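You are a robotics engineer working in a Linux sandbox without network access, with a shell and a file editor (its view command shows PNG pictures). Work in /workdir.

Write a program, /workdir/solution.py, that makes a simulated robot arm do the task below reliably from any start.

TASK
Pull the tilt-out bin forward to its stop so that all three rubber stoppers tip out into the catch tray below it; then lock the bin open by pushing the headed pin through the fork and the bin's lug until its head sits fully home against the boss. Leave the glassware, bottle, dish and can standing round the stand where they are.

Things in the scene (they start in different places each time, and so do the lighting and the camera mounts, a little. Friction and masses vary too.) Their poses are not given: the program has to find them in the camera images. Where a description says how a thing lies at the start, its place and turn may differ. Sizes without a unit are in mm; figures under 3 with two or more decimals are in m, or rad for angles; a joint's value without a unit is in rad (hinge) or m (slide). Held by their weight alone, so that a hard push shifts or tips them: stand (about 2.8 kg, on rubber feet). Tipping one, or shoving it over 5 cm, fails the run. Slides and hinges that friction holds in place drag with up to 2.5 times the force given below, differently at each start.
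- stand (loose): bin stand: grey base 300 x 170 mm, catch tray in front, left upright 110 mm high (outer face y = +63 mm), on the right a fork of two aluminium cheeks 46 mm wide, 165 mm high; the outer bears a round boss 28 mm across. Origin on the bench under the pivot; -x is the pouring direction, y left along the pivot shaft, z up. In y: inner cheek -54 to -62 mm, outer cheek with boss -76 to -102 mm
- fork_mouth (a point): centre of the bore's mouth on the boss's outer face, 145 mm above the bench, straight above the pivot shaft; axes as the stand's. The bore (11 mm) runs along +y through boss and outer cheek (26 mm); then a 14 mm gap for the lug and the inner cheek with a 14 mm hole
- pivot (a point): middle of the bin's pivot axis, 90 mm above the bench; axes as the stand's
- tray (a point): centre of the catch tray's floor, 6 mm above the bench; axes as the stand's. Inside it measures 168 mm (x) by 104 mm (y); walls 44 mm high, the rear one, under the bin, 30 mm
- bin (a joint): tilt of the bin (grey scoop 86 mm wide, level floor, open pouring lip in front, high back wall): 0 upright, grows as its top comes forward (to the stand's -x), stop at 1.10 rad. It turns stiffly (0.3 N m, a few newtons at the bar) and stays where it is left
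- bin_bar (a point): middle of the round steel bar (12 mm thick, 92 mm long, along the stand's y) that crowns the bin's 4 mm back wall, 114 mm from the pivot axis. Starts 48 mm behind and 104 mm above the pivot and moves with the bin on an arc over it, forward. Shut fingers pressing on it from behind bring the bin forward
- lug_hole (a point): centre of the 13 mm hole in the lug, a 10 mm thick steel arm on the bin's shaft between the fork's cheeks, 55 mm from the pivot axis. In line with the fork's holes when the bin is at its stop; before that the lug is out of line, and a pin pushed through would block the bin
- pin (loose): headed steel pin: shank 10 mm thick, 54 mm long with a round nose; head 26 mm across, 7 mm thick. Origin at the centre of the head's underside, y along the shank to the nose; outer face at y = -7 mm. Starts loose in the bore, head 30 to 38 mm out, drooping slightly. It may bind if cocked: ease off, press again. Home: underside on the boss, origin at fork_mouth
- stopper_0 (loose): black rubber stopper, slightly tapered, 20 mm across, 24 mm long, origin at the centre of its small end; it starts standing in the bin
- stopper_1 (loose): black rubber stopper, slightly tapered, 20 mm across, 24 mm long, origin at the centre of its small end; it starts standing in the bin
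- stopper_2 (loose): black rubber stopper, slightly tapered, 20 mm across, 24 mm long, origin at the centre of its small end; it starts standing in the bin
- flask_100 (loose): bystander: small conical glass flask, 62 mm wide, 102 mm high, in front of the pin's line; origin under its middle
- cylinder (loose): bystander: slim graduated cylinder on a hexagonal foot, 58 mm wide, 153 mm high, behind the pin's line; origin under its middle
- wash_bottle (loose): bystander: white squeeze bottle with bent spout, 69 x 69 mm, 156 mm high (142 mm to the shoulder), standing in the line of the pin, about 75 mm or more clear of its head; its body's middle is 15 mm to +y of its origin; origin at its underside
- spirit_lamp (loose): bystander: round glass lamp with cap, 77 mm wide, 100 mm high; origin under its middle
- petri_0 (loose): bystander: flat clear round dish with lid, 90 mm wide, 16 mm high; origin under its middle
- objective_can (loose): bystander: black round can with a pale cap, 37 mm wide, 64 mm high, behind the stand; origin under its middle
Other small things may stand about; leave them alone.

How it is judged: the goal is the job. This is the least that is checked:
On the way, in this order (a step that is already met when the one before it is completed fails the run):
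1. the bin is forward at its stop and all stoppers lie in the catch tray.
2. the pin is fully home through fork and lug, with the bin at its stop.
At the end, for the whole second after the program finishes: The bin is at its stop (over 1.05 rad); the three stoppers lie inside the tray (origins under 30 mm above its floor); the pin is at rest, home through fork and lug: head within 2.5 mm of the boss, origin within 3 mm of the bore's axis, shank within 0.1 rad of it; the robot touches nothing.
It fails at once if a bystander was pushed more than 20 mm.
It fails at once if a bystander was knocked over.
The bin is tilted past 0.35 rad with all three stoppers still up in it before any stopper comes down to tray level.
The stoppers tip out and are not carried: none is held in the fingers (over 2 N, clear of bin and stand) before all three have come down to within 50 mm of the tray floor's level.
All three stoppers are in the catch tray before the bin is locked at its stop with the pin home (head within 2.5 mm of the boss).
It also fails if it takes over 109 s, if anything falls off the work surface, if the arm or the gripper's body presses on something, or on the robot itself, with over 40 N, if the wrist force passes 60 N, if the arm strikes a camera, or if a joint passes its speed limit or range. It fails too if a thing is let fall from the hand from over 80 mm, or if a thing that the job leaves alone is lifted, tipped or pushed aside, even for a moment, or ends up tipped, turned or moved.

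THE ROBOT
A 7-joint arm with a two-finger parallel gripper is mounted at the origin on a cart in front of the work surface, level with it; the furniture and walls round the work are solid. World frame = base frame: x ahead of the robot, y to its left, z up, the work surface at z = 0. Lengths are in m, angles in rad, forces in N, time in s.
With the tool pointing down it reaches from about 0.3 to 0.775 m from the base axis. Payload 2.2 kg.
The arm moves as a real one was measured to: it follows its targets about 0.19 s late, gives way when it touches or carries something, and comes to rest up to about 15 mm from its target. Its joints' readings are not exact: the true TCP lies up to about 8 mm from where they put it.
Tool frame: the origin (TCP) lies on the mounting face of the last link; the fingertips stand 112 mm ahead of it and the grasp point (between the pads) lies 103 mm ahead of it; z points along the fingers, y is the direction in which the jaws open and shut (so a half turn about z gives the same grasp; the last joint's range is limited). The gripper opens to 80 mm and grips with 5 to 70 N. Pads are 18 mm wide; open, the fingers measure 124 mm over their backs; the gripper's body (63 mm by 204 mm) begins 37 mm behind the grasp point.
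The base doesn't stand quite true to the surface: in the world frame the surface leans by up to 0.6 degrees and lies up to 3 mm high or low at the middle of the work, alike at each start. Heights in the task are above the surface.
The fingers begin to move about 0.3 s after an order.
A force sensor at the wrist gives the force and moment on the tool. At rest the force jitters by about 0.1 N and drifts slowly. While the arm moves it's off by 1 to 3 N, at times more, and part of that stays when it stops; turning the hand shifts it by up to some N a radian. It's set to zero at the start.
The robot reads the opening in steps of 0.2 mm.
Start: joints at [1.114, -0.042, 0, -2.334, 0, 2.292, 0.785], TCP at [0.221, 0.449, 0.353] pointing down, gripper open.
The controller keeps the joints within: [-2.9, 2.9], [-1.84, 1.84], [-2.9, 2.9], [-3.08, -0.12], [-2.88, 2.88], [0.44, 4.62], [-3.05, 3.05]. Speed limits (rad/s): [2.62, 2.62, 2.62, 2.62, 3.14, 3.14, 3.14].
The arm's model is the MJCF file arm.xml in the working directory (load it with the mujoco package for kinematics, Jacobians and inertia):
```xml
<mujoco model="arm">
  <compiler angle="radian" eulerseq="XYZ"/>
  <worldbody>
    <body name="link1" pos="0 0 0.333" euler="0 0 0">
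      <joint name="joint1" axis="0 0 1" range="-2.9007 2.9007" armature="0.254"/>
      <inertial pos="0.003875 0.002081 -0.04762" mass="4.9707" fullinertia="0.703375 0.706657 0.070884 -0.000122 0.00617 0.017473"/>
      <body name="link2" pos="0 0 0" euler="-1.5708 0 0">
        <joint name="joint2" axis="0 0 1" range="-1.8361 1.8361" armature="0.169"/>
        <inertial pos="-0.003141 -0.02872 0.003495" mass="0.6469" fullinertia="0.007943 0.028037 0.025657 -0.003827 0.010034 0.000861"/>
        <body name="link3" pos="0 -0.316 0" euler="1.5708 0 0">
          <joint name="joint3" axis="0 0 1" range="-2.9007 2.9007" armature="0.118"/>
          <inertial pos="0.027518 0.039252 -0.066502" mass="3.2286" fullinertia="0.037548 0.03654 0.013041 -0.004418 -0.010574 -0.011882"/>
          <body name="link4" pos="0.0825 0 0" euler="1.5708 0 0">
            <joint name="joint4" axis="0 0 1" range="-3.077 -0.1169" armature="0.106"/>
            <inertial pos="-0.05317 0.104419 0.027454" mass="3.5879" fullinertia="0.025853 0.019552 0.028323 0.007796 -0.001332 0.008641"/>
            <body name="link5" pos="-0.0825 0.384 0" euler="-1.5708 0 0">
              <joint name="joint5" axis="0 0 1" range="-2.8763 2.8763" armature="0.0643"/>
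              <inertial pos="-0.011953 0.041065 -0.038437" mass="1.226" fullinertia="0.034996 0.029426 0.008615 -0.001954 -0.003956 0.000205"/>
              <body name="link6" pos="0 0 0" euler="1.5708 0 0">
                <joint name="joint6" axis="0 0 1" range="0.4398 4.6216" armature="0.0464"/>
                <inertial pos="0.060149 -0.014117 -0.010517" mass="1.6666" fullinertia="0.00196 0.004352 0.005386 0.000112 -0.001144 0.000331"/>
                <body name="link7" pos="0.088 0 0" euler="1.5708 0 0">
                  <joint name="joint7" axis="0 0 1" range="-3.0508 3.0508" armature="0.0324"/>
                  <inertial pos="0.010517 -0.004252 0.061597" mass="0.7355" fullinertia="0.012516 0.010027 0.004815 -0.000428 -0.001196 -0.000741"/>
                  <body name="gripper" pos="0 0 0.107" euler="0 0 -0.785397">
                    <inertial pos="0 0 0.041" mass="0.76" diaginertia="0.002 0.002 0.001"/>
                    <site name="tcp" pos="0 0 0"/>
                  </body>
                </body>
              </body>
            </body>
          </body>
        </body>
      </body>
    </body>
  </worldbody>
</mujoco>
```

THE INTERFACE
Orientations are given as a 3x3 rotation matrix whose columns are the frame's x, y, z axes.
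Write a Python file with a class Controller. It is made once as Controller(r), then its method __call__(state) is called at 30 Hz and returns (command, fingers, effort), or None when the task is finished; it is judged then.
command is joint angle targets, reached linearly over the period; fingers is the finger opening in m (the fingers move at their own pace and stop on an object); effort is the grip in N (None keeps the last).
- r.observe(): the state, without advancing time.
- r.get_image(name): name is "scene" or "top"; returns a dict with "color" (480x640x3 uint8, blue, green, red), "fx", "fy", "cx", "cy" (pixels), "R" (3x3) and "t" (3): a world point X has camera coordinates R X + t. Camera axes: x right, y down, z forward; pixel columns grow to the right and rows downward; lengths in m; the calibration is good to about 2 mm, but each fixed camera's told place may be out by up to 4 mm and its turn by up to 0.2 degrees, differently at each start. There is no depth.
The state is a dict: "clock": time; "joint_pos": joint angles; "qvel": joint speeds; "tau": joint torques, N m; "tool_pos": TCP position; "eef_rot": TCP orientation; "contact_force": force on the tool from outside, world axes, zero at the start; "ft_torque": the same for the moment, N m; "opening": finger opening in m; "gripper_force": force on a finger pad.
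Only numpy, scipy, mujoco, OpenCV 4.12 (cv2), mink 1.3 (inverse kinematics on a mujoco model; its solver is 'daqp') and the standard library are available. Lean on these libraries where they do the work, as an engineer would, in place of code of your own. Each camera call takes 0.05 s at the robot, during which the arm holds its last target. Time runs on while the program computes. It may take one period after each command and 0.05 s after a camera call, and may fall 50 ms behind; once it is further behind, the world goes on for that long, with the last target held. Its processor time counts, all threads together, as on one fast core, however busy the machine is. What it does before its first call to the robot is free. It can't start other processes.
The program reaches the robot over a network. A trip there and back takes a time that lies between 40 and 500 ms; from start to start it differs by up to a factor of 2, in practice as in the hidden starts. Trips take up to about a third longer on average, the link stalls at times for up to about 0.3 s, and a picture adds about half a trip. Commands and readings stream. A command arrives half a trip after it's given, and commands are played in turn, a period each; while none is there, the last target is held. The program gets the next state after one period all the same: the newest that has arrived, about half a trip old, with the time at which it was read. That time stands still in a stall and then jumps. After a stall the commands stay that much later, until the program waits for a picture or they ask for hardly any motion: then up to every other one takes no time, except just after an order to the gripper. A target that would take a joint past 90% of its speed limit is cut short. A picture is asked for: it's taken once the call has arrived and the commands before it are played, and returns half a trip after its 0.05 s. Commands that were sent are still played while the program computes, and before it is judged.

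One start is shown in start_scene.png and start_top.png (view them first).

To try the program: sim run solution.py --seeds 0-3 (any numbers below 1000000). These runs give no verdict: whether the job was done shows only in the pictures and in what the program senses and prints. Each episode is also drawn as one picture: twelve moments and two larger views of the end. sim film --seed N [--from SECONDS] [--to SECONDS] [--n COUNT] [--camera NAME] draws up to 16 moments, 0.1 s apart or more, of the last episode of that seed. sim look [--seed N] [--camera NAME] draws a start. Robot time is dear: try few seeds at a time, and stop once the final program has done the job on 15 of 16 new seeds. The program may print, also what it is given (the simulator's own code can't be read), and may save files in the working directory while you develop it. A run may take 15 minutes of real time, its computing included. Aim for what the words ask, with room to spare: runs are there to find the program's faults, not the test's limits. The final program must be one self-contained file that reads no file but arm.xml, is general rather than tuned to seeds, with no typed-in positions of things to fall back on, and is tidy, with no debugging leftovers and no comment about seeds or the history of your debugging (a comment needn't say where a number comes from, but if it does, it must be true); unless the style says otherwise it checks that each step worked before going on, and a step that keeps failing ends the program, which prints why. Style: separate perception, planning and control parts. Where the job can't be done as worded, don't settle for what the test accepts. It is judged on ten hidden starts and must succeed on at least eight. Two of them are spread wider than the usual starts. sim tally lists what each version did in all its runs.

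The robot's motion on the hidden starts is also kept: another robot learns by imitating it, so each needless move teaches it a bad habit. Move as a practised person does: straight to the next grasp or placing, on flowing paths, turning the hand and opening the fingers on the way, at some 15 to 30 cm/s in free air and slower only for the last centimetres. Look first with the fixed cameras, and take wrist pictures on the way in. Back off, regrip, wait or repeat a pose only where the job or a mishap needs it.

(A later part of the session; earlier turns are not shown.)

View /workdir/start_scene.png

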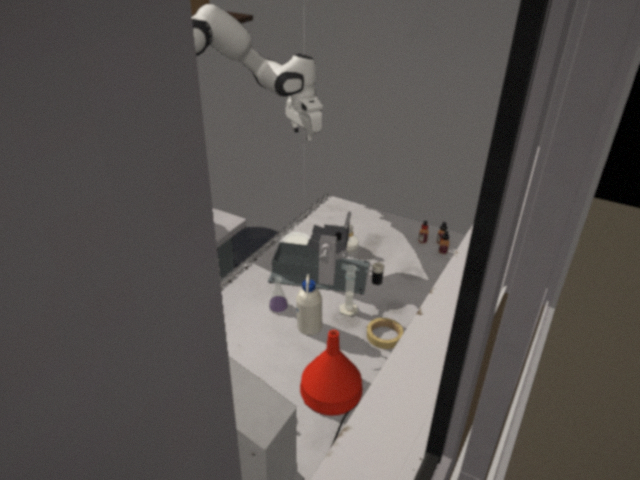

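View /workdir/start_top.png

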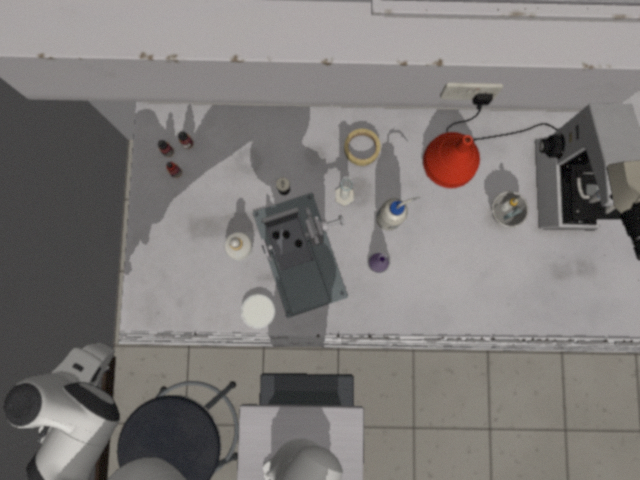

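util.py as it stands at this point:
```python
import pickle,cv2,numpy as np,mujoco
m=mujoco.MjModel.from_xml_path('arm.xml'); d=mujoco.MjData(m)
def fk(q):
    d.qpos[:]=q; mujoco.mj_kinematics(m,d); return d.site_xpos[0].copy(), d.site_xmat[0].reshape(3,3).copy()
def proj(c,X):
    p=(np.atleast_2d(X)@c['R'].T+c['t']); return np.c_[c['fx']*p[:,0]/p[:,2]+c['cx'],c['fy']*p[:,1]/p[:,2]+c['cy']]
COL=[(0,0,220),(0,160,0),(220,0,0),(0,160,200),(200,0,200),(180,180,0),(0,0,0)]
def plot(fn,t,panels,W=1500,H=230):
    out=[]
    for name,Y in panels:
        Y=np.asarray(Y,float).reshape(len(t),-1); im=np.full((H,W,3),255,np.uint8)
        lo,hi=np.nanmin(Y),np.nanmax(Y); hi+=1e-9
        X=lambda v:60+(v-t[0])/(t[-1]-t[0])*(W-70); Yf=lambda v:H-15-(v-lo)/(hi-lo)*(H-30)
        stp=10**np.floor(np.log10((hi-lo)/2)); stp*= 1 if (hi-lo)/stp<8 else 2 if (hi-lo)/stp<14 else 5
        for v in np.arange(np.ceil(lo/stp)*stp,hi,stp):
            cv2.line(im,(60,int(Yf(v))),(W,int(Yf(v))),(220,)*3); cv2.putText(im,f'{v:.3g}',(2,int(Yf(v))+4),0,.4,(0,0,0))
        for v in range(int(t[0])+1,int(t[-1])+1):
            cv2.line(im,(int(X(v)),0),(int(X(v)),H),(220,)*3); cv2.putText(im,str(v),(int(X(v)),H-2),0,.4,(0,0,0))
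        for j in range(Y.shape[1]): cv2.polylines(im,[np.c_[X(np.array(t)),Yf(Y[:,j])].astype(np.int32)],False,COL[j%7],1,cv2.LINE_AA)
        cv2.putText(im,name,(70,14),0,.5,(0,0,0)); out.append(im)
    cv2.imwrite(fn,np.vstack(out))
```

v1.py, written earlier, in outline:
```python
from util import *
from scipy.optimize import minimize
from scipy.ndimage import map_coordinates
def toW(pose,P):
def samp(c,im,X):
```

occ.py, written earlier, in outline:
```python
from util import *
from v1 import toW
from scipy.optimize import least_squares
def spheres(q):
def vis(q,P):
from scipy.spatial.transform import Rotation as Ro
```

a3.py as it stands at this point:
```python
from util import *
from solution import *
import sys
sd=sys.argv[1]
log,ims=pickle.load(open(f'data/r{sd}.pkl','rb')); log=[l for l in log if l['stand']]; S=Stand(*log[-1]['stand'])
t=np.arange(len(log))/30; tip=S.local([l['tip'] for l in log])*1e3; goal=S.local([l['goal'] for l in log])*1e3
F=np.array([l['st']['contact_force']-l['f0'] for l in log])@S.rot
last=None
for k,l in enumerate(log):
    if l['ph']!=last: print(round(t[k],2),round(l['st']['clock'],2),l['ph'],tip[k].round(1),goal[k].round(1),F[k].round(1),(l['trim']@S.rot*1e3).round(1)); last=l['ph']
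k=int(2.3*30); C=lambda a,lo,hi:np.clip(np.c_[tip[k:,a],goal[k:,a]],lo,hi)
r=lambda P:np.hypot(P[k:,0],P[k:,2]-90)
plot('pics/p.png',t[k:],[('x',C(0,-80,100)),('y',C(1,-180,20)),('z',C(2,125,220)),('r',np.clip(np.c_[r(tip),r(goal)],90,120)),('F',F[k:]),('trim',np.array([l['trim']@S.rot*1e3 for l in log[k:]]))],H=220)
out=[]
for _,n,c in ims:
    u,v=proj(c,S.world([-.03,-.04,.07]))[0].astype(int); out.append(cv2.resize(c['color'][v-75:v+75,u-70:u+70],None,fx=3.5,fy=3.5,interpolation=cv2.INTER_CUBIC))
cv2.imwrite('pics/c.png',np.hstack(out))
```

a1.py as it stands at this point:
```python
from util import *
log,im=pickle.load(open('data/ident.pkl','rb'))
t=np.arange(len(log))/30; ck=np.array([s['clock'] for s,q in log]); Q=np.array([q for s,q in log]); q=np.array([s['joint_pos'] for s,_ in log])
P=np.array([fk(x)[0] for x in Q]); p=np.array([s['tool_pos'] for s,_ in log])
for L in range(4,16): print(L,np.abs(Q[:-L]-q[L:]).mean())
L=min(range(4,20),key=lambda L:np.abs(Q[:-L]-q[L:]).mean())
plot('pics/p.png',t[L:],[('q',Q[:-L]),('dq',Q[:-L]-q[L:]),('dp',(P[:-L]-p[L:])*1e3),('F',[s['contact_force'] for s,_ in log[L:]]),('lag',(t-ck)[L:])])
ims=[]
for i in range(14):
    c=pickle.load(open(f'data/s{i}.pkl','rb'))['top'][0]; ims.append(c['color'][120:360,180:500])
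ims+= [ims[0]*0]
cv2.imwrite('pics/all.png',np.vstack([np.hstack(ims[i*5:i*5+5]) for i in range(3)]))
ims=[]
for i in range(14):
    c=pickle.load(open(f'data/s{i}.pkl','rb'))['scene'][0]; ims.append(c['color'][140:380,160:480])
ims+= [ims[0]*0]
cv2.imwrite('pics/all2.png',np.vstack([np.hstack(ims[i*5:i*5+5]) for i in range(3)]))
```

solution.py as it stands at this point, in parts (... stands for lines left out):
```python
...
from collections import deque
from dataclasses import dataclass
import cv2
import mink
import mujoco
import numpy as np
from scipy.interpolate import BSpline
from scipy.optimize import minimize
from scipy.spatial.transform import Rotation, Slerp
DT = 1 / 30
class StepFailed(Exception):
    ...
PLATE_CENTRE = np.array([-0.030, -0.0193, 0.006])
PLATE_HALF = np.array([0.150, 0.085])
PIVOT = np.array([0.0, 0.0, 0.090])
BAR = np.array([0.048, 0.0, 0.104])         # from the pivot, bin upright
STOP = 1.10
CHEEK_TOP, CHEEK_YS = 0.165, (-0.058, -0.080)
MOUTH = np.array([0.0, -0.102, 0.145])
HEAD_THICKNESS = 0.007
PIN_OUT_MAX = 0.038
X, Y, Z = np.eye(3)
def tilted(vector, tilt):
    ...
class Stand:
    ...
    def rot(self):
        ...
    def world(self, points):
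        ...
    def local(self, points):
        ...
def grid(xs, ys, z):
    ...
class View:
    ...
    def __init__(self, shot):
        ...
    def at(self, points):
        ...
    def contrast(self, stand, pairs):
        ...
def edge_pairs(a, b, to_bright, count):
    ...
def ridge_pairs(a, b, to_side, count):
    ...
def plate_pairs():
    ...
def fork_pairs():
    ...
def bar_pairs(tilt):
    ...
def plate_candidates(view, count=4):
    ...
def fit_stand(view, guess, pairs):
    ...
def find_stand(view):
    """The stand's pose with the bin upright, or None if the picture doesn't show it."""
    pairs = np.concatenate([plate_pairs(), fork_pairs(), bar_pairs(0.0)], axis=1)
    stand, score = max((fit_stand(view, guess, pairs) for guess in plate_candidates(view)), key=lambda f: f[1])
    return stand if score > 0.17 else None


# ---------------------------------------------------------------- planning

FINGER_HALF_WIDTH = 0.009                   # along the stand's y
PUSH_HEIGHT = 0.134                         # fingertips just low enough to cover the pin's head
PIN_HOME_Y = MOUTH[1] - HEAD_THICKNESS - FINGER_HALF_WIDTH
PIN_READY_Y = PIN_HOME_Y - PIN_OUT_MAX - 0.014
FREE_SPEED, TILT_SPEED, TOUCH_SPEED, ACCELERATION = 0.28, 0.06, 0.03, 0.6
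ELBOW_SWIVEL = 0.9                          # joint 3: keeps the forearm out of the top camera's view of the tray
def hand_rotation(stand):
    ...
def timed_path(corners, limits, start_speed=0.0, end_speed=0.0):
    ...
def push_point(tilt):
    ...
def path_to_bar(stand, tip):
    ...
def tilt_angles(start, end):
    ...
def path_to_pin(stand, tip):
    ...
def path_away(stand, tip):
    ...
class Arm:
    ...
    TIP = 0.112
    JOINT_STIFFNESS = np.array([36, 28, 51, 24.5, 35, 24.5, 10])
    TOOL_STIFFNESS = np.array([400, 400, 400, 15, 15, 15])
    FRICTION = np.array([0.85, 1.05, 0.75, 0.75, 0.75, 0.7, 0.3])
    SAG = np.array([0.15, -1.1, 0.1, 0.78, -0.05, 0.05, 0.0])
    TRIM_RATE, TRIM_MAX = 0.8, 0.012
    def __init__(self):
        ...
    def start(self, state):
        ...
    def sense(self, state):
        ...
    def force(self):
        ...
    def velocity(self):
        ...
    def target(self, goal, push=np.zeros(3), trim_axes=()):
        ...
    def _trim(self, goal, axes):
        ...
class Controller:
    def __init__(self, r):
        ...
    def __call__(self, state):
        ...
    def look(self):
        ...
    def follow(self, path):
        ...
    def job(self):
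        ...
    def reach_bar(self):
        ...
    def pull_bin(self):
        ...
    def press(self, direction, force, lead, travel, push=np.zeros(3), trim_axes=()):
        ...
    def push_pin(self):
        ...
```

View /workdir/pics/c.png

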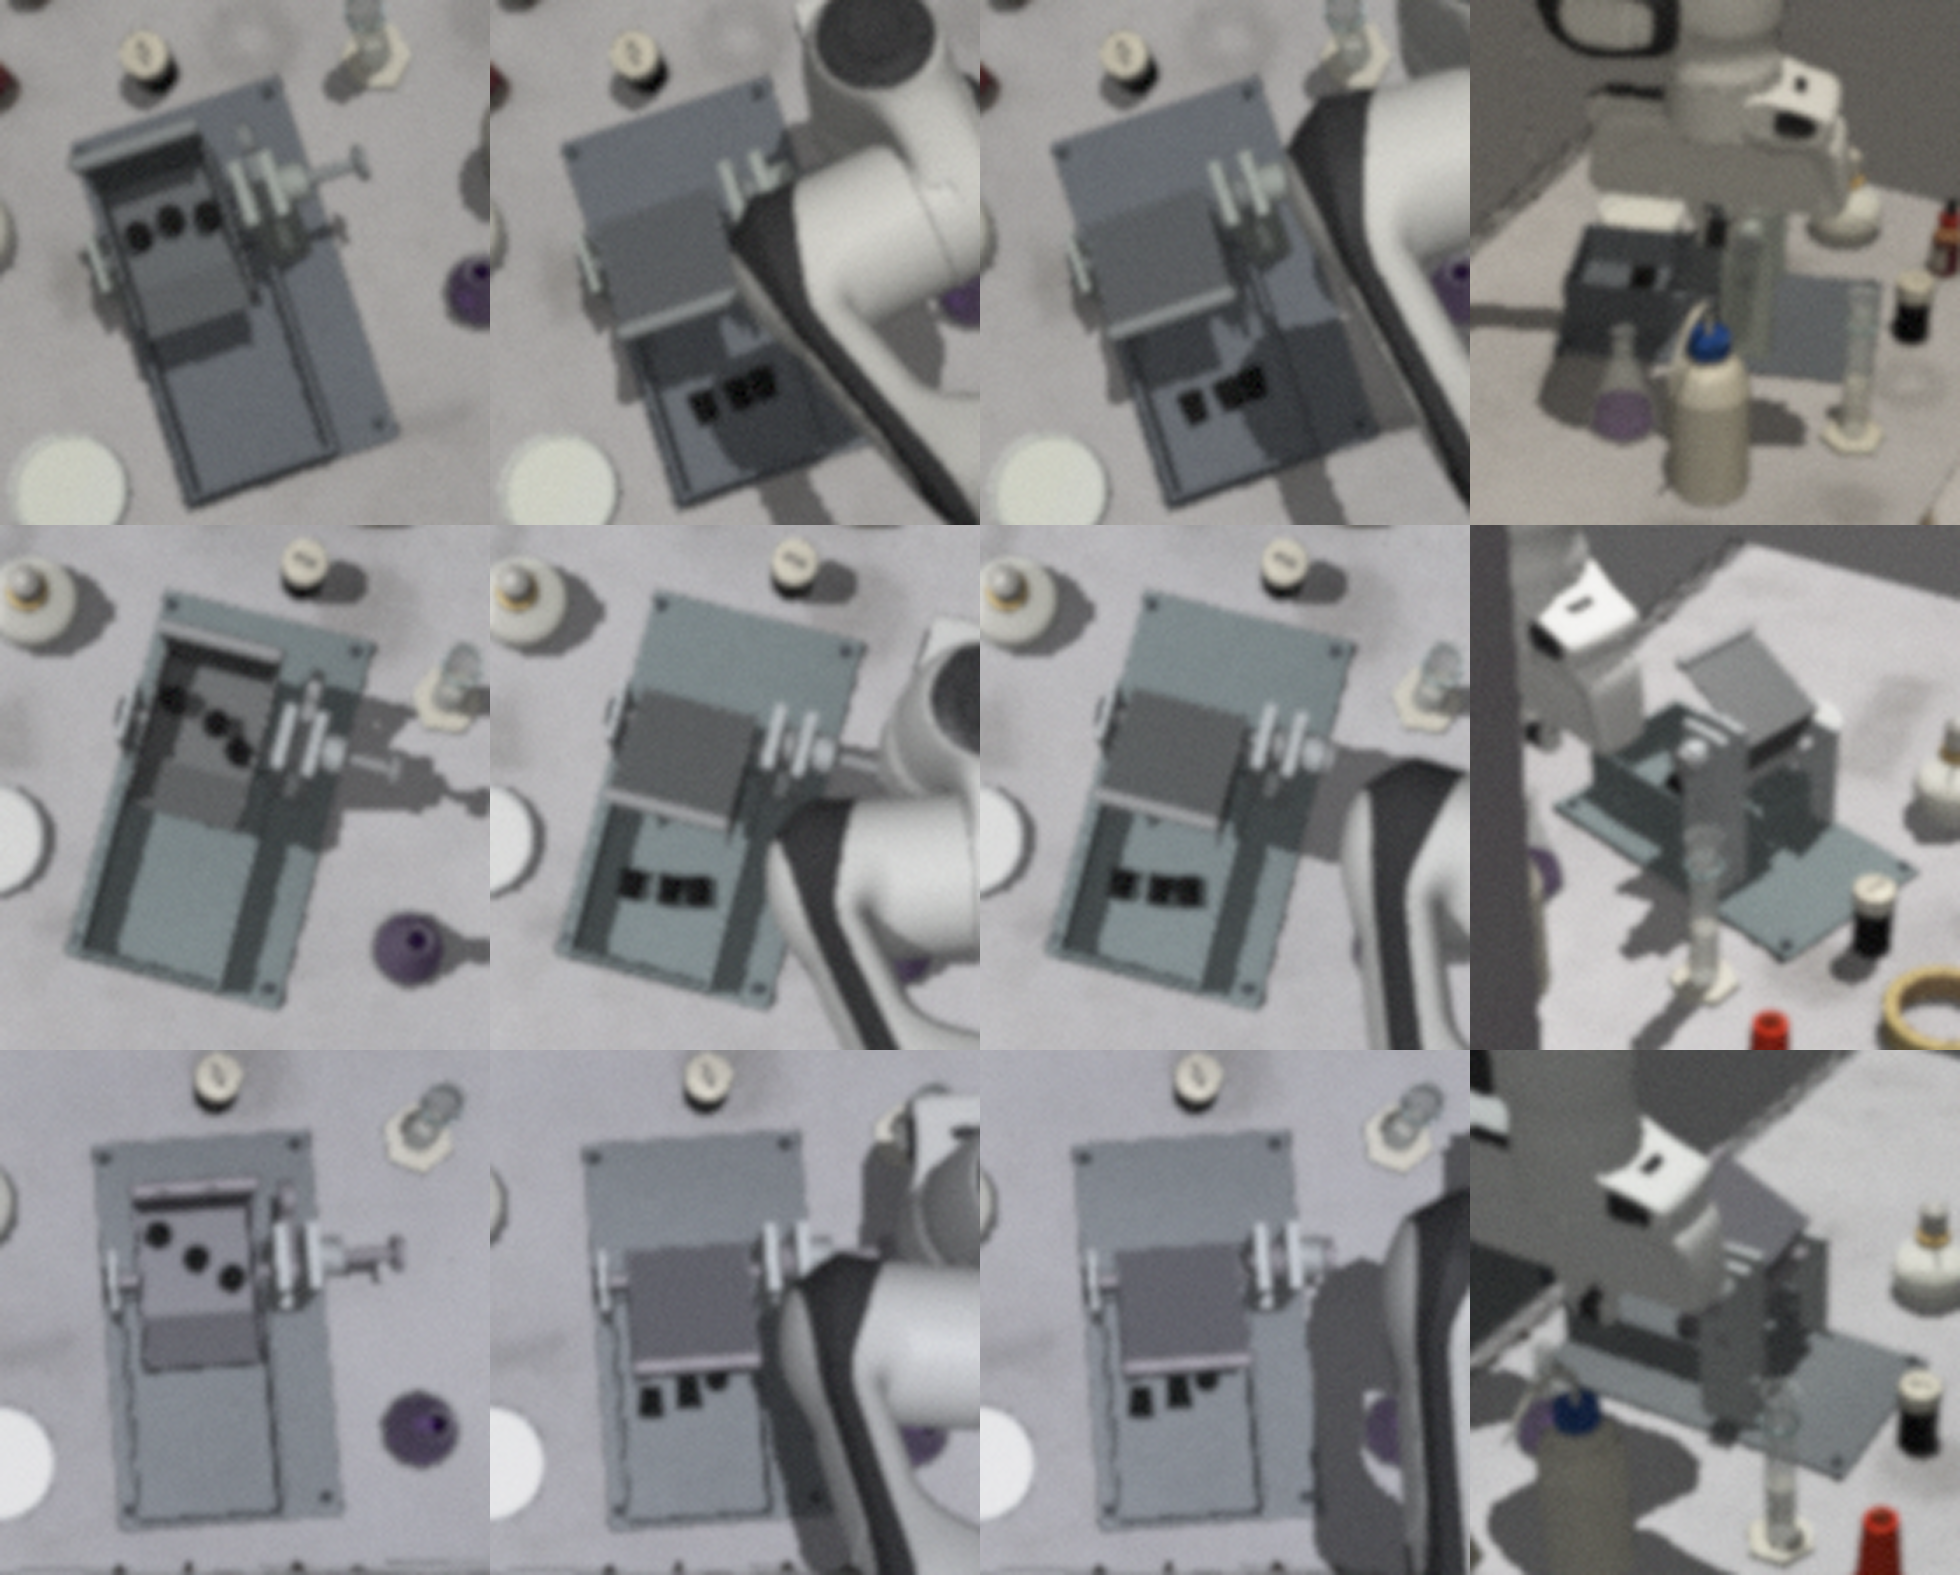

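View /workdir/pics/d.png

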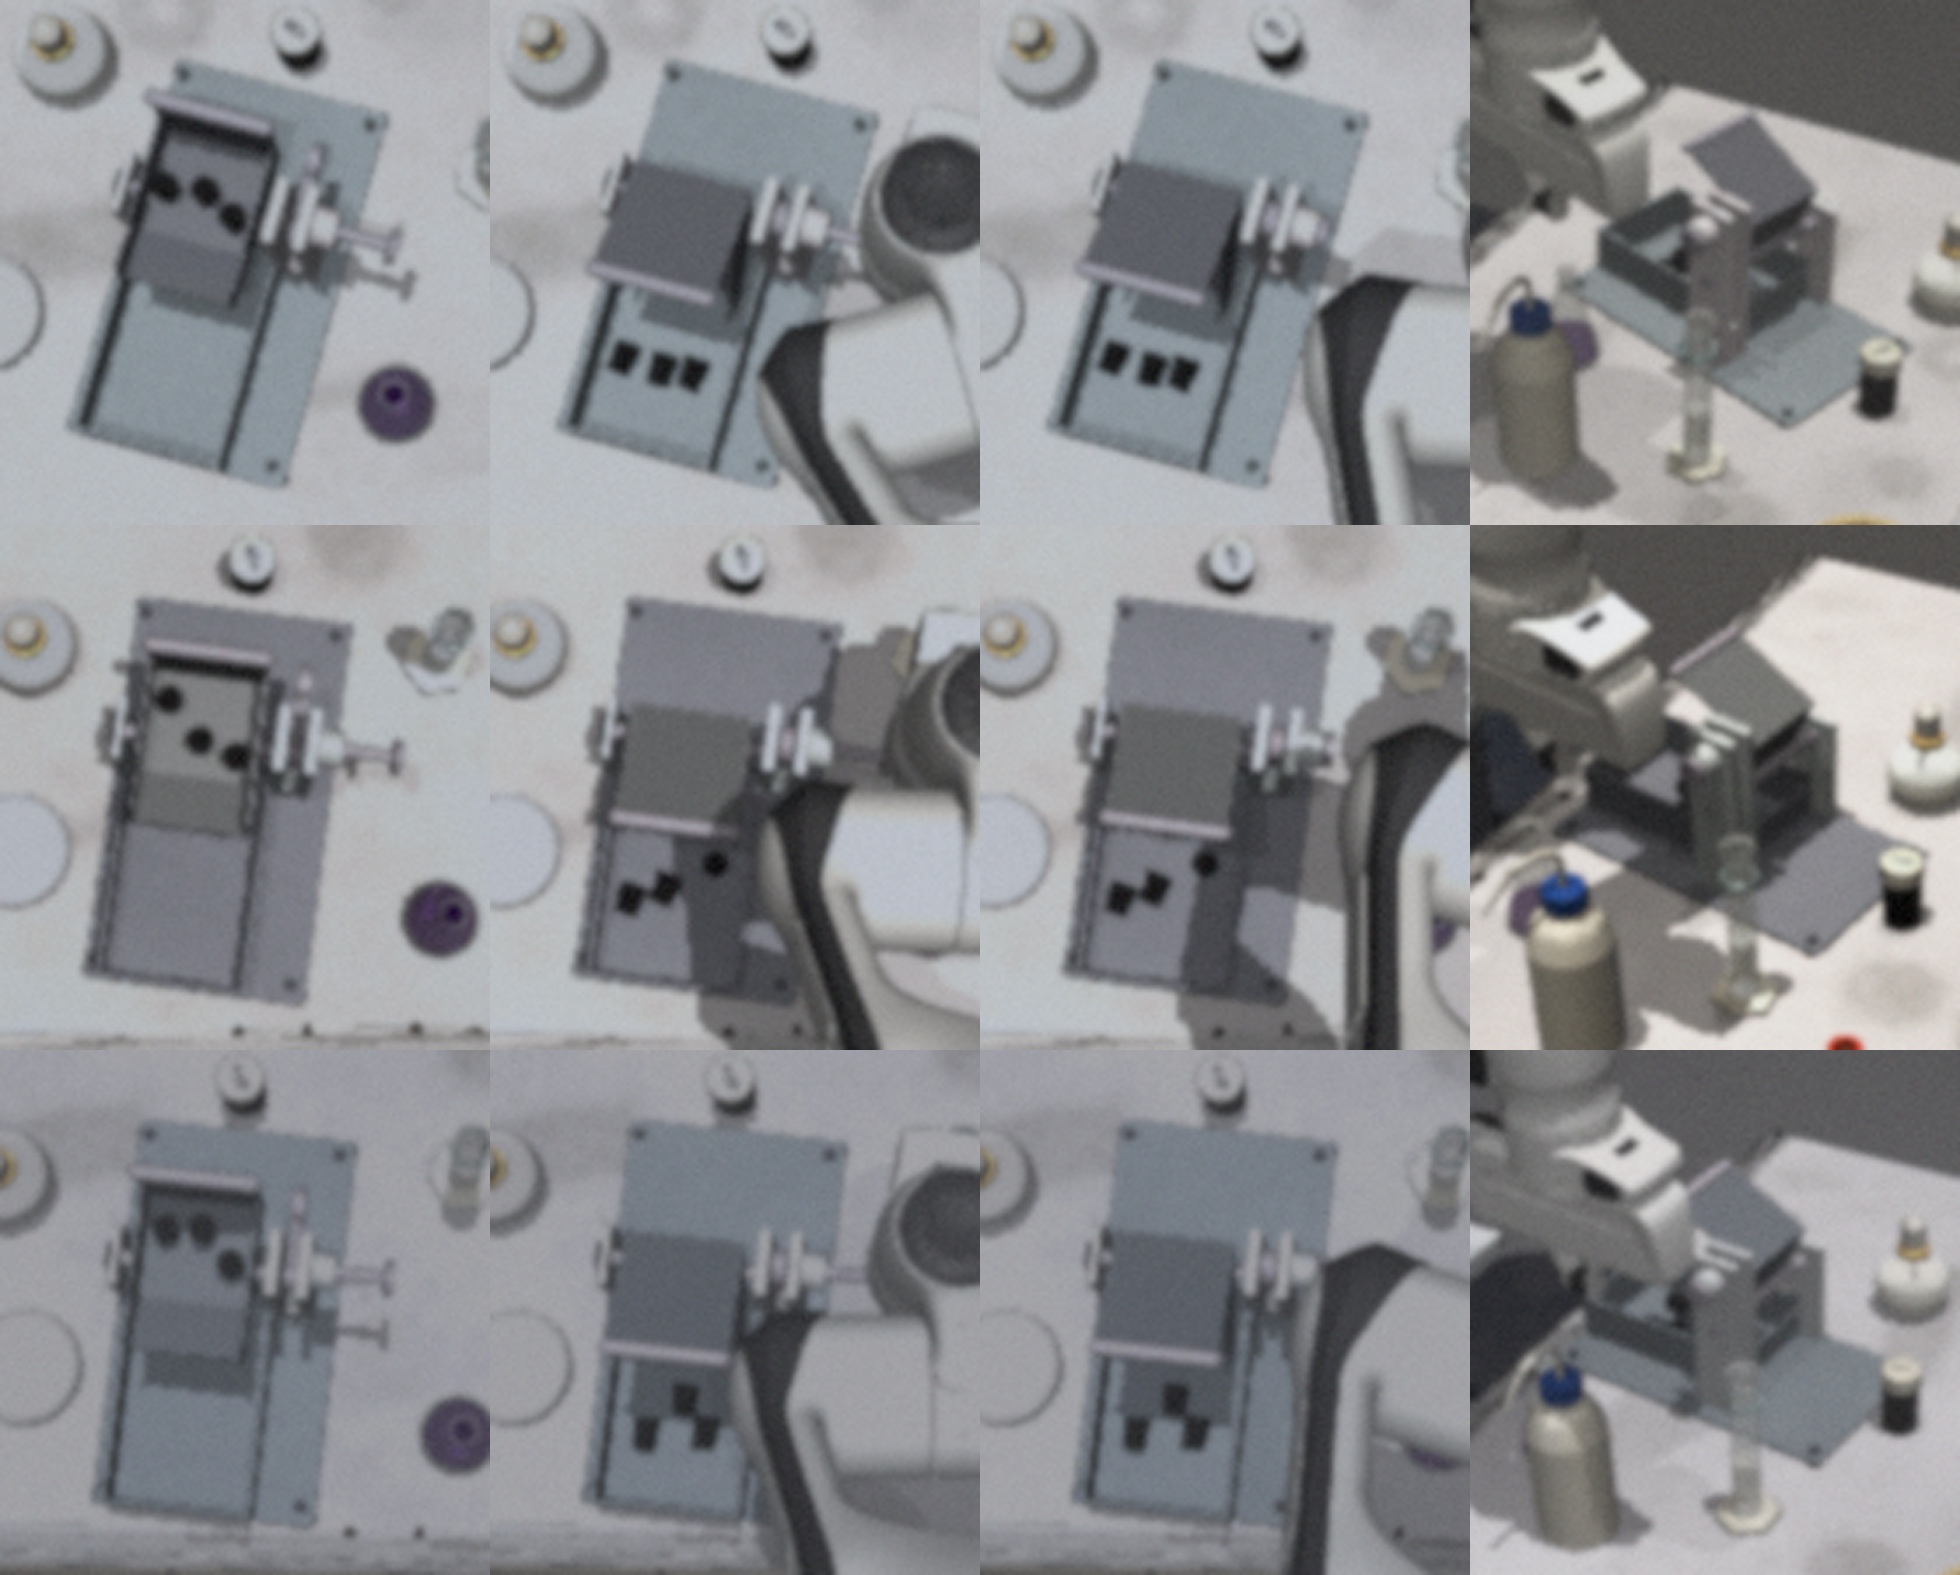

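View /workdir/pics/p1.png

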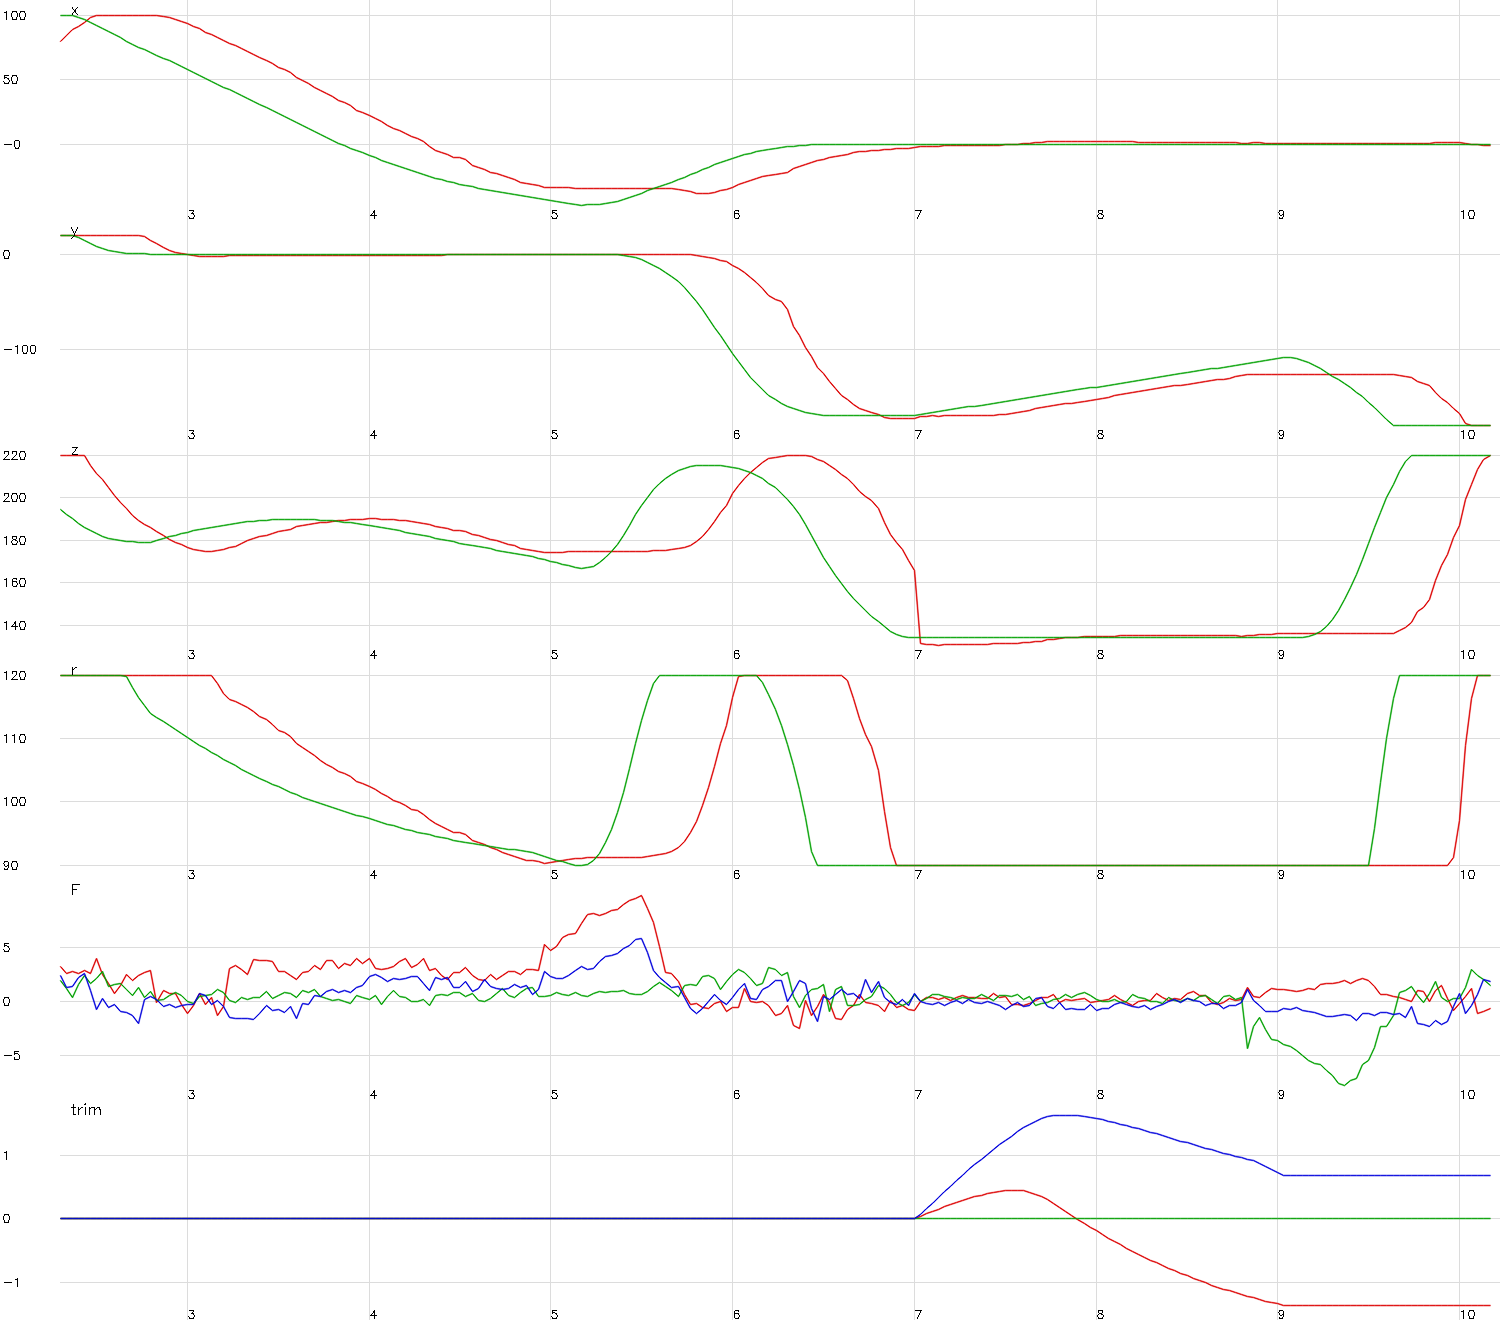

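```bash
cd /workdir; cat > a4.py <<'E'
from util import *
from solution import *
from v1 import samp
import sys
rows=[[],[],[]]
for sd in sys.argv[1:]:
    log,ims=pickle.load(open(f'data/r{sd}.pkl','rb')); S=Stand(*log[-1]['stand']); tops=[c for _,n,c in ims if n=='top']
    for r,c in zip(rows,(tops[0],tops[-1])):
        im=samp(c,c['color'],S.world(grid(np.arange(.035,-.035,-.0004),np.arange(-.05,-.155,-.0004),.145))); im=cv2.normalize(im,None,0,255,cv2.NORM_MINMAX)
        for y in (-.102,-.109): x=int((-.05-y)/.0004); im[:30,x]=(0,0,255); im[-30:,x]=(0,0,255)
        cv2.putText(im,sd,(5,20),0,.6,(0,0,255)); r.append(im)
    c=tops[1]; im=samp(c,c['color'],S.world(grid(np.arange(-.02,-.19,-.0005),np.arange(.0657,-.0657,-.0005),.016)));rows[2].append(cv2.convertScaleAbs(im,alpha=1.6))
cv2.imwrite('pics/c.png',np.vstack([np.hstack(r) for r in rows]))
E
python a4.py 0 1 2 3 4 5 6; sim film --seed 1 --from 5 --to 11 --n 12 --camera scene
```

View /workdir/pics/c.png

```text
picture: /workdir/pics/part_0_1.png
```

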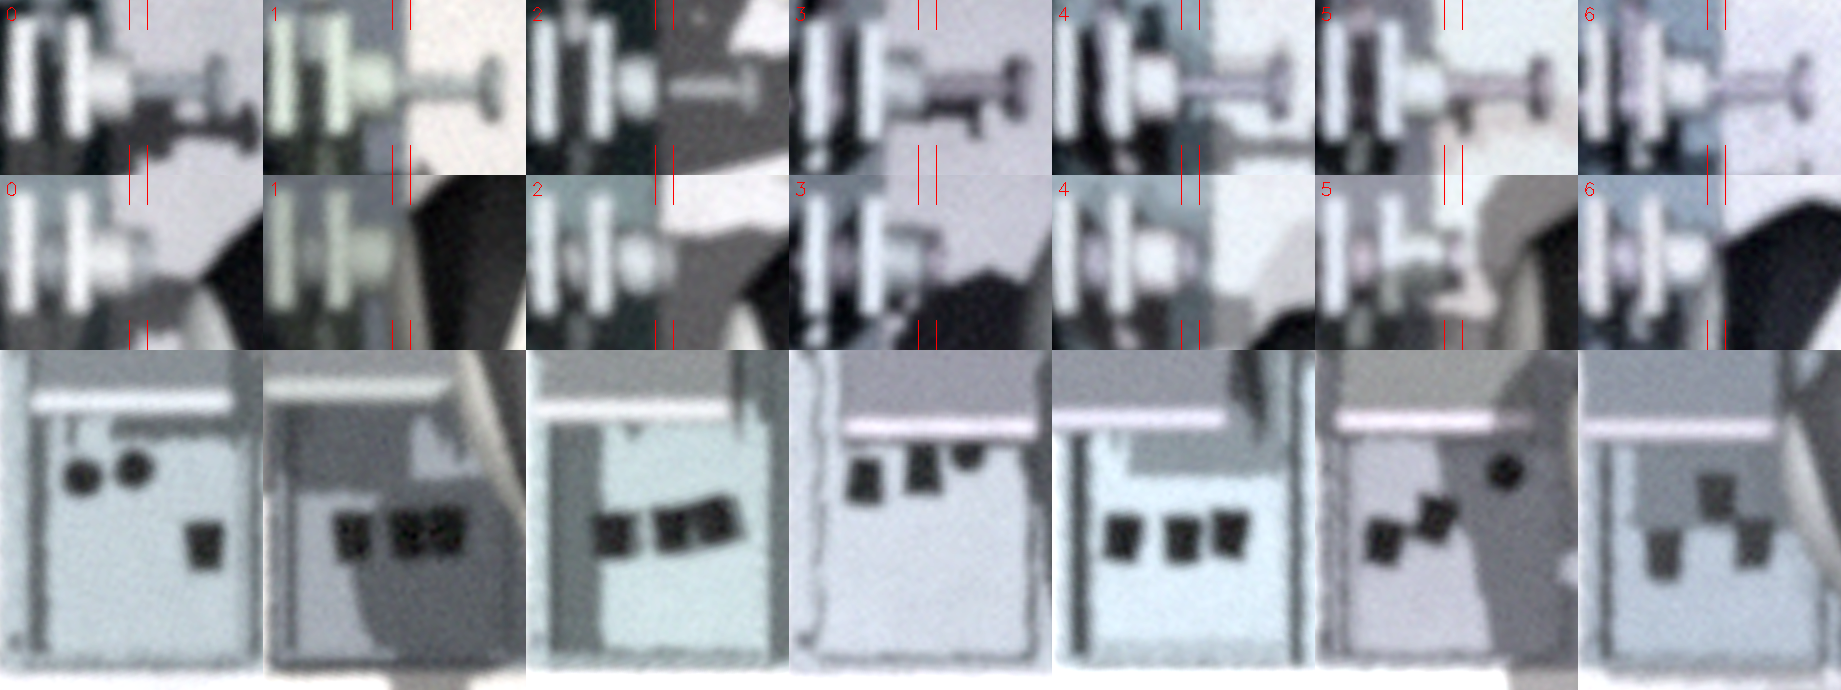

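```bash
cd /workdir; sed -i '/^for x,y,yaw in/,$d' occ.py; cat > occ2.py <<'E'
from occ import *
import occ
for l in occ.S: occ.S[l]=[(*s[:3],s[3]+.004) for s in occ.S[l]]
rng=np.random.default_rng(0)
poses=[(rng.uniform(.5,.65),rng.uniform(-.14,.22),rng.uniform(-.5,.5)) for i in range(60)]
for dx,dy,z in [(0,-.1,.21),(0,-.14,.21),(0,-.18,.21),(-.05,-.1,.21),(-.05,-.13,.21),(-.08,-.12,.21),(-.1,-.1,.21),(-.12,-.06,.21),(-.06,-.16,.21),(-.1,-.14,.21),(-.14,-.1,.21)]:
    v=[];rr=[]
    for pose in poses:
        R=Ro.from_euler('z',pose[2]).as_matrix()@np.array([[0,1,0],[1,0,0],[0,0,-1.]]); p=toW(pose,[0,-.15,z])+[dx,dy,0]-.112*R[:,2]
        def f(q):
            a,B=fk(q); return np.r_[a-p,Ro.from_matrix(B@R.T).as_rotvec(),q[2]-.9]
        r=least_squares(f,[-.9,.3,.9,-2,0,2.3,-.8]); rr.append(np.hypot(*p[:2]))
        v.append(vis(r.x,toW(pose,[(a,b,.145) for a in (-.018,.018) for b in (-.11,-.12,-.135)])).reshape(2,3).all(0))
    print(dx,dy,np.mean(v,0).round(2),round(min(rr),2),round(max(rr),2))
E
python occ2.py
python - <<'E'
s=open('/workdir/solution.py').read()
new='''def measure_tilt(view, stand):
    """The bin's tilt, from where its bar shows; None if the bar isn't seen."""
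    tilts = np.arange(-0.05, STOP + 0.12, 0.01)
    scores = [view.contrast(stand, bar_pairs(tilt)) for tilt in tilts]
    return tilts[np.argmax(scores)] if max(scores) > 0.2 else None


def dark_spots(view, stand, xs, ys, z, ceiling=np.inf):
    """(point, brightness) of the stopper-sized spots in a level area of the stand's frame, darkest first."""
    cells = grid(np.arange(*xs, 0.002), np.arange(*ys, 0.002), z).reshape(-1, 1, 3)
    turn = np.linspace(0, 2 * np.pi, 12, endpoint=False)
    ring = np.column_stack([np.cos(turn), np.sin(turn), 0 * turn])
    level = view.at(stand.world(cells + np.vstack([0 * Z, 0.005 * ring[::2]]))).mean(1)
    around = np.median(view.at(stand.world(cells + 0.019 * ring)), axis=1)
    candidates = np.flatnonzero((level < ceiling) & (around - level > 0.25))
    spots = []
    for i in candidates[np.argsort(level[candidates])]:
        if all(np.linalg.norm(cells[i, 0] - point) > 0.0175 for point, _ in spots):
            spots.append((cells[i, 0], level[i]))
    return spots


def pin_gap(view, stand):
    """How far the pin's head is seen to stand off the boss, and how clearly its outline shows there."""
    gaps = np.arange(0.0, PIN_OUT_MAX + 0.006, 0.001)
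    return gaps


# ---------------------------------------------------------------- planning'''
s=s.replace("# ---------------------------------------------------------------- planning",new)
open('/workdir/solution.py','w').write(s)
E
cat > t2.py <<'E'
from solution import *
import pickle,time
np.set_printoptions(precision=2,suppress=True,linewidth=200)
for sd in range(7):
    log,ims=pickle.load(open(f'data/r{sd}.pkl','rb')); S=Stand(*log[-1]['stand']); V=[View(c) for _,n,c in ims if n=='top']
    print(sd,'tilt',np.array([measure_tilt(v,S) for v in V]))
    f=lambda sp:[(int(p[0]*1e3),int(p[1]*1e3),round(float(l),2)) for p,l in sp[:6]]
    print('  bin',f(dark_spots(V[0],S,(-.03,.035),(-.033,.034),.12)))
    t=time.time();print('  tray',f(dark_spots(V[1],S,(-.168,-.03),(-.044,.045),.018)),time.time()-t)
    print('  empty',f(dark_spots(V[0],S,(-.168,-.08),(-.044,.045),.018)))
E
python t2.py
```

```text
0 -0.1 [0.88 0.75 0.38] 0.45 0.77
0 -0.14 [1.   1.   0.97] 0.46 0.79
0 -0.18 [1. 1. 1.] 0.47 0.81
-0.05 -0.1 [1.   1.   0.97] 0.4 0.73
-0.05 -0.13 [1. 1. 1.] 0.41 0.74
-0.08 -0.12 [1. 1. 1.] 0.38 0.71
-0.1 -0.1 [1. 1. 1.] 0.35 0.68
-0.12 -0.06 [1.   0.98 0.92] 0.32 0.65
-0.06 -0.16 [1. 1. 1.] 0.41 0.75
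-0.1 -0.14 [1. 1. 1.] 0.36 0.7
-0.14 -0.1 [1. 1. 1.] 0.32 0.65
0 tilt [0.  1.1 1.1]
  bin [(-15, 0, 3.66), (-7, 25, 3.67), (18, -26, 3.71), (8, 33, 4.37), (28, 33, 4.38)]
  tray [(-117, -35, 3.63), (-79, -1, 3.76), (-83, 24, 3.76), (-59, -11, 4.42), (-57, -44, 4.42), (-69, 44, 4.52)] 0.008995532989501953
  empty [(-93, 44, 4.52), (-150, 44, 4.54), (-123, 44, 4.57), (-168, 44, 4.62)]
1 tilt [-0.02  1.08  1.09]
  bin [(2, 23, 3.6), (4, -28, 3.61), (10, 0, 3.63), (34, 33, 4.23)]
  tray [(-113, -9, 3.11), (-111, -27, 3.23), (-111, 20, 3.43), (-55, 0, 4.25), (-51, -25, 4.27)] 0.007306575775146484
  empty []
2 tilt [0.  1.1 1.1]
  bin [(14, 29, 3.46), (4, -8, 3.59), (-11, -28, 3.63), (-30, 33, 4.16), (34, 33, 4.17), (-3, 27, 4.18)]
  tray [(-107, -9, 3.54), (-103, -27, 3.56), (-109, 22, 3.58), (-33, -41, 4.24), (-142, 44, 4.36), (-71, 44, 4.36)] 0.00921773910522461
  empty [(-121, 44, 4.32), (-144, 44, 4.33), (-162, 44, 4.34), (-93, 40, 4.35)]
3 tilt [-0.01  1.09  1.09]
  bin [(28, 25, 3.78), (-5, -26, 3.79), (8, 0, 3.8)]
  tray [(-85, 28, 3.73), (-79, -1, 3.74), (-71, -23, 3.89)] 0.006548643112182617
  empty []
4 tilt [0.   1.09 1.09]
  bin [(2, 27, 3.59), (-5, -24, 3.59), (8, 0, 3.64)]
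  tray [(-113, 30, 3.58), (-111, -23, 3.63), (-113, 0, 3.64), (-31, -31, 3.91), (-49, -35, 4.19), (-73, -7, 4.64)] 0.009371280670166016
  empty [(-168, 44, 4.79)]
5 tilt [0.   1.09 1.09]
  bin [(-11, -28, 3.6), (24, 27, 3.63), (-3, 1, 3.67)]
  tray [(-79, -29, 3.33), (-101, 4, 3.56), (-117, 32, 3.56), (-39, -39, 4.21), (-69, -11, 4.36), (-166, -27, 4.49)] 0.007074832916259766
  empty []
6 tilt [-0.01  1.09  1.09]
  bin [(20, 23, 4.07), (0, -26, 4.08), (24, -2, 4.09)]
  tray [(-95, -3, 3.92), (-113, -21, 3.97), (-121, 22, 4.01), (-43, -44, 4.14), (-73, -23, 4.49), (-73, 26, 4.56)] 0.006966590881347656
  empty [(-81, 24, 4.62)]
```

```bash
cd /workdir; python - <<'E'
s=open('/workdir/solution.py').read()
a=s.index("def pin_gap"); b=s.index("# ---------------------------------------------------------------- planning")
s=s[:a]+'''def head_outline(view, stand, gap):
    """How clearly the pin's head shows with this gap to the boss: the least contrast at its free edges."""
    middle = MOUTH - (gap + HEAD_THICKNESS / 2) * Y
    face = middle - HEAD_THICKNESS / 2 * Y
    edges = [edge_pairs(face - 0.01 * X, face + 0.01 * X, 0.003 * Y, 7)]
    for s in (-1, 1):
        rim = middle + 0.0125 * s * X
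        edges.append(edge_pairs(rim - 0.002 * Y, rim + 0.002 * Y, -0.003 * s * X, 3))
    contrasts = np.array([view.contrast(stand, pairs) for pairs in edges])
    return max(contrasts.min(), (-contrasts).min())


'''+s[b:]
open('/workdir/solution.py','w').write(s)
E
cat > t3.py <<'E'
from solution import *
import pickle,glob
gaps=np.arange(0,.043,.002)
def show(n,v,S): print(n,' '.join(f'{max(0,int(100*head_outline(v,S,g))):2d}' for g in gaps))
print('   ',' '.join(f'{int(g*1e3):2d}' for g in gaps))
for i in range(14):
    v=View(pickle.load(open(f'data/s{i}.pkl','rb'))['top'][0]); show(f's{i:2d}',v,find_stand(v))
for sd in range(7):
    log,ims=pickle.load(open(f'data/r{sd}.pkl','rb')); S=Stand(*log[-1]['stand']); V=[View(c) for _,n,c in ims if n=='top']; show(f'e{sd:2d}',V[-1],S)
E
python t3.py
```

```text
     0  2  4  6  8 10 12 14 16 18 20 22 24 26 28 30 32 34 36 38 40 42
s 0  0  0  0  0  0  0  0  0  0  0  0  0  0  0  0  0  0  0  0  0  0  0
s 1  0  3  3  0  0  1  2  1  2  3  1  0  0  0  0  0 26 51 52 42 28 12
s 2  0  0  0  0  0  0  0  0  0  0  0  0  1  2  0  0  0  0  0  0  0  0
s 3  0  0  1  0  0  0  1  6  6  6  6  0  0  0  0  0 43 61 59 48 32 14
s 4  0  0  0  0  0  0  0  0  0  0  0  0  0  0  0  0 25 43 44 37 25 10
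s 5 10 13  9  6  1  1  1  2  1  0  0  0  0  0  0  9 54 61 53 39 21  9
s 6  0  0  0  0  0  0  1  2  2  3  0  0  0  0  0 18 36 40 33 22  8  2
s 7  0  0  0  0  0  0  0  0  0  0  0  0  0 11 34 46 48 38 23  7  0  0
s 8  0  0  0  0  0  0  0  0  0  0  0  0  0  0  0  0  0  0  0  0  0  0
s 9  6  3  0  0  0  0  0  0  0  0  0  0  0  9 45 51 41 29 17  7  1  0
s10  0  0  0  0  2  1  2  1  2  1  0  0  0  0  0  0  0 25 50 51 39 24
s11  0  0  0  0  0  0  0  0  0  0  0  0  0  0  0  0  0  0  0  0  0  0
s12  0  0  0  0  0  0  0  0  0  0  1  3  0  0  0  0  0 10 38 37 28 13
s13  5  0  0  0  0  0  0  0  0  0  0  0 19 27 29 28 24 16  4  0  0  0
e 0  0  0  0  0  0  0  0  0  0  0  0  0  0  0  0  0  0  0  0  0  0  0
e 1  3  0  0  0  0  0  0  0  0  0  0  0  0  0  0  0  0  0  1  2  4  0
e 2  0  0  0  0  0  0  0  0  0  0  0  0  0  0  0  0  0  0  0  0  0  0
e 3  0  0  0  0  0  0  3  2  0  0  0  0  0  0  0  0  0  0  1  1  0  0
e 4  0  0  0  0  0  0  0  0  0  0  0  0  0  0  0  0  0  0  0  0  0  0
e 5 48 19  0  0  0  0  0  0  0  0  0  0  0  0  0  0  0  0  0  0  5  3
e 6  0  0  0  0  0  0  0  7  6  9 11  7  3  0  0  0  0  0  3  3  0  0
```

```bash
cd /workdir; cat > t4.py <<'E'
import solution
from solution import *
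def head_outline(view, stand, gap):
    middle = MOUTH - (gap + HEAD_THICKNESS / 2) * Y
    face = middle - HEAD_THICKNESS / 2 * Y
    edges=[]
    for s in (-1, 1):
        rim = middle + 0.0125 * s * X
        edges.append(edge_pairs(rim - 0.002 * Y, rim + 0.002 * Y, -0.003 * s * X, 3))
        edges.append(edge_pairs(face+0.002*s*X, face + 0.011*s * X, 0.003 * Y, 4))
    c=np.sort([np.abs(np.diff(view.at(stand.world(p)),axis=0)).mean() for p in edges])
    return c[K]
for K in (0,1):
  solution.head_outline=head_outline
  exec(open('t3.py').read())
E
python t4.py
```

```text
     0  2  4  6  8 10 12 14 16 18 20 22 24 26 28 30 32 34 36 38 40 42
s 0  2  1  1  0  1  0  0  1  0  1  1  2  4  6 10 17 12  7  6  1  0  0
s 1  2  1  1  1  0  0  0  0  0  0  1  1  0  1  3  9  8 18 20 18 11  4
s 2  4  1  1  0  0  0  0  1  0  0  0  2  2  2  4  2 12 16 12  6  2  0
s 3  2  0  1  0  0  0  0  0  0  0  1  1  1  2  7  6 16 25 24 21 11  3
s 4  1  4  6  8  9  4  1  1  1  1  0  0  0  2  6  7  7 15 18 15 10  2
s 5  3  2  2  0  1  1  0  1  0  0  0  0  1  3  8  6 22 26 22 15  8  3
s 6  0  1  1  1  0  0  0  1  0  0  1  1  1  2  6  7 13 15 12  7  2  0
s 7  4  2  2  2  2  1  2  3  1  2  1  2  5  8  8 18 20 16  9  1  1  2
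s 8  1  1  0  1  1  0  1  0  0  1  0  1  0  1  3  7  7  4  7  4  4  4
s 9  2  0  0  0  0  0  1  0  1  0  0  2  7  7 16 16 14 12  7  2  0  0
s10  2  0  0  0  0  1  1  0  0  1  0  0  0  0  1  3  8  9 19 21 16 10
s11  0  1  0  1  0  0  0  1  1  2  3  3  3  2  3  3  5  6  3  0  0  0
s12  1  1  1  1  0  1  1  0  0  0  1  1  2  1  2  4  4  6 10 12 10  5
s13  2  1  1  1  0  0  0  0  0  1  2  5  8  9  8 10  9  6  1  0  0  0
e 0  9  9  5  3  2  0  0  0  0  0  0  0  0  0  0  2  7  3  4  6  1  2
e 1  1  1  3  7 10  4  4  0  2  3  3  3  3  2  1  2  2  0  1  2  1  2
e 2 18 13  8  1  0  1  1  0  0  0  0  0  0  0  1  1  3  6 10  8  8  3
e 3  9 10  7  4  4  0  0  0  0  0  0  0  0  0  0  0  0  0  0  0  0  2
e 4  5  7  7  5  3  3  2  0  0  0  0  0  0  0  0  0  0  1  0  1  1  1
e 5 11  5 10 10  4  5  3  1  1  1  1  1  3  5  5  4  5  6  6  3  2  1
e 6  9  9  7  4  1  3  1  3  2  3  4  3  1  0  0  1  1  1  2  1  0  3
     0  2  4  6  8 10 12 14 16 18 20 22 24 26 28 30 32 34 36 38 40 42
s 0  3  2  1  1  2  2  1  1  2  3  9 15 13  7 12 18 16 12  9  3  1  1
s 1  3  2  1  1  0  0  0  1  0  1  1  1  0  1  3 10 13 23 23 18 11  4
s 2  7  2  1  1  0  0  1  1  0  1  1  2  6  9  7  3 12 17 14  7  2  1
s 3  3  1  1  1  1  1  2  2  2  2  2  2  2  5 11  6 20 30 29 21 13  7
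s 4  5  5 11 13 11  7  4  2  1  1  2  3  9 10 10 10 12 20 21 19 10  5
s 5  6  5  3  2  1  1  1  1  0  1  1  0  1  3  9  6 26 31 24 16  8  4
s 6  6  5  2  2  1  1  1  1  2  2  2  1  2  2  6  9 16 18 14  9  4  0
s 7  7  6 11  4  2  3  4  3  3  2 10  8  6  9 15 20 21 17  9  3  2  2
s 8  2  1  1  1  2  1  1  1  1  1  0  1 10 20 18  9 12 18 10 12  9  6
s 9  2  1  1  1  0  1  1  1  1  0  1  2  7 11 20 23 18 12  8  3  0  0
s10  2  1  1  1  0  1  1  1  1  1  1  0  1  1  2  5  9 11 22 22 16 11
s11  2  1  1  1  0  2  0  1  1  2  5  5  4  7  5  9  9  7  3  1  0  1
s12  1  1  2  1  1  2  2  1  1  0  1  1  3  8 10  7  6 14 16 16 13  5
s13  8 10  7  3  1  1  1  1  4  8  9  6  8 11 13 13 11  6  2  0  0  0
e 0 10 13 11  6  4  2  1  1  0  0  2  7 17 30 34 14  9 18 13  6  4  2
e 1  5 12 19 20 11  7  6  2  3  3  4  4  6  7  6  3  2  1  1  2  2  3
e 2 18 18  8  3  1  1  1  1  1  1  1  3  3  2  3  7 11 12 11 17  9  6
e 3 16 18 16 10  4  1  1  1  1  0  1  1  0  0  0  1  1  1  5  8  4  3
e 4  8 11 14 19 19  8  2  1  1  0  1  1  2  3  3  1  1  1  3  1  1  1
e 5 26 20 14 11  9  8  5  2  3  7 10  7  6  5 20 35 41 22 11  3  6  5
e 6 12 19 14  4  2  4  3  3  4  4  4  3  2  1  1  2  2  1  2  2  4  3
```

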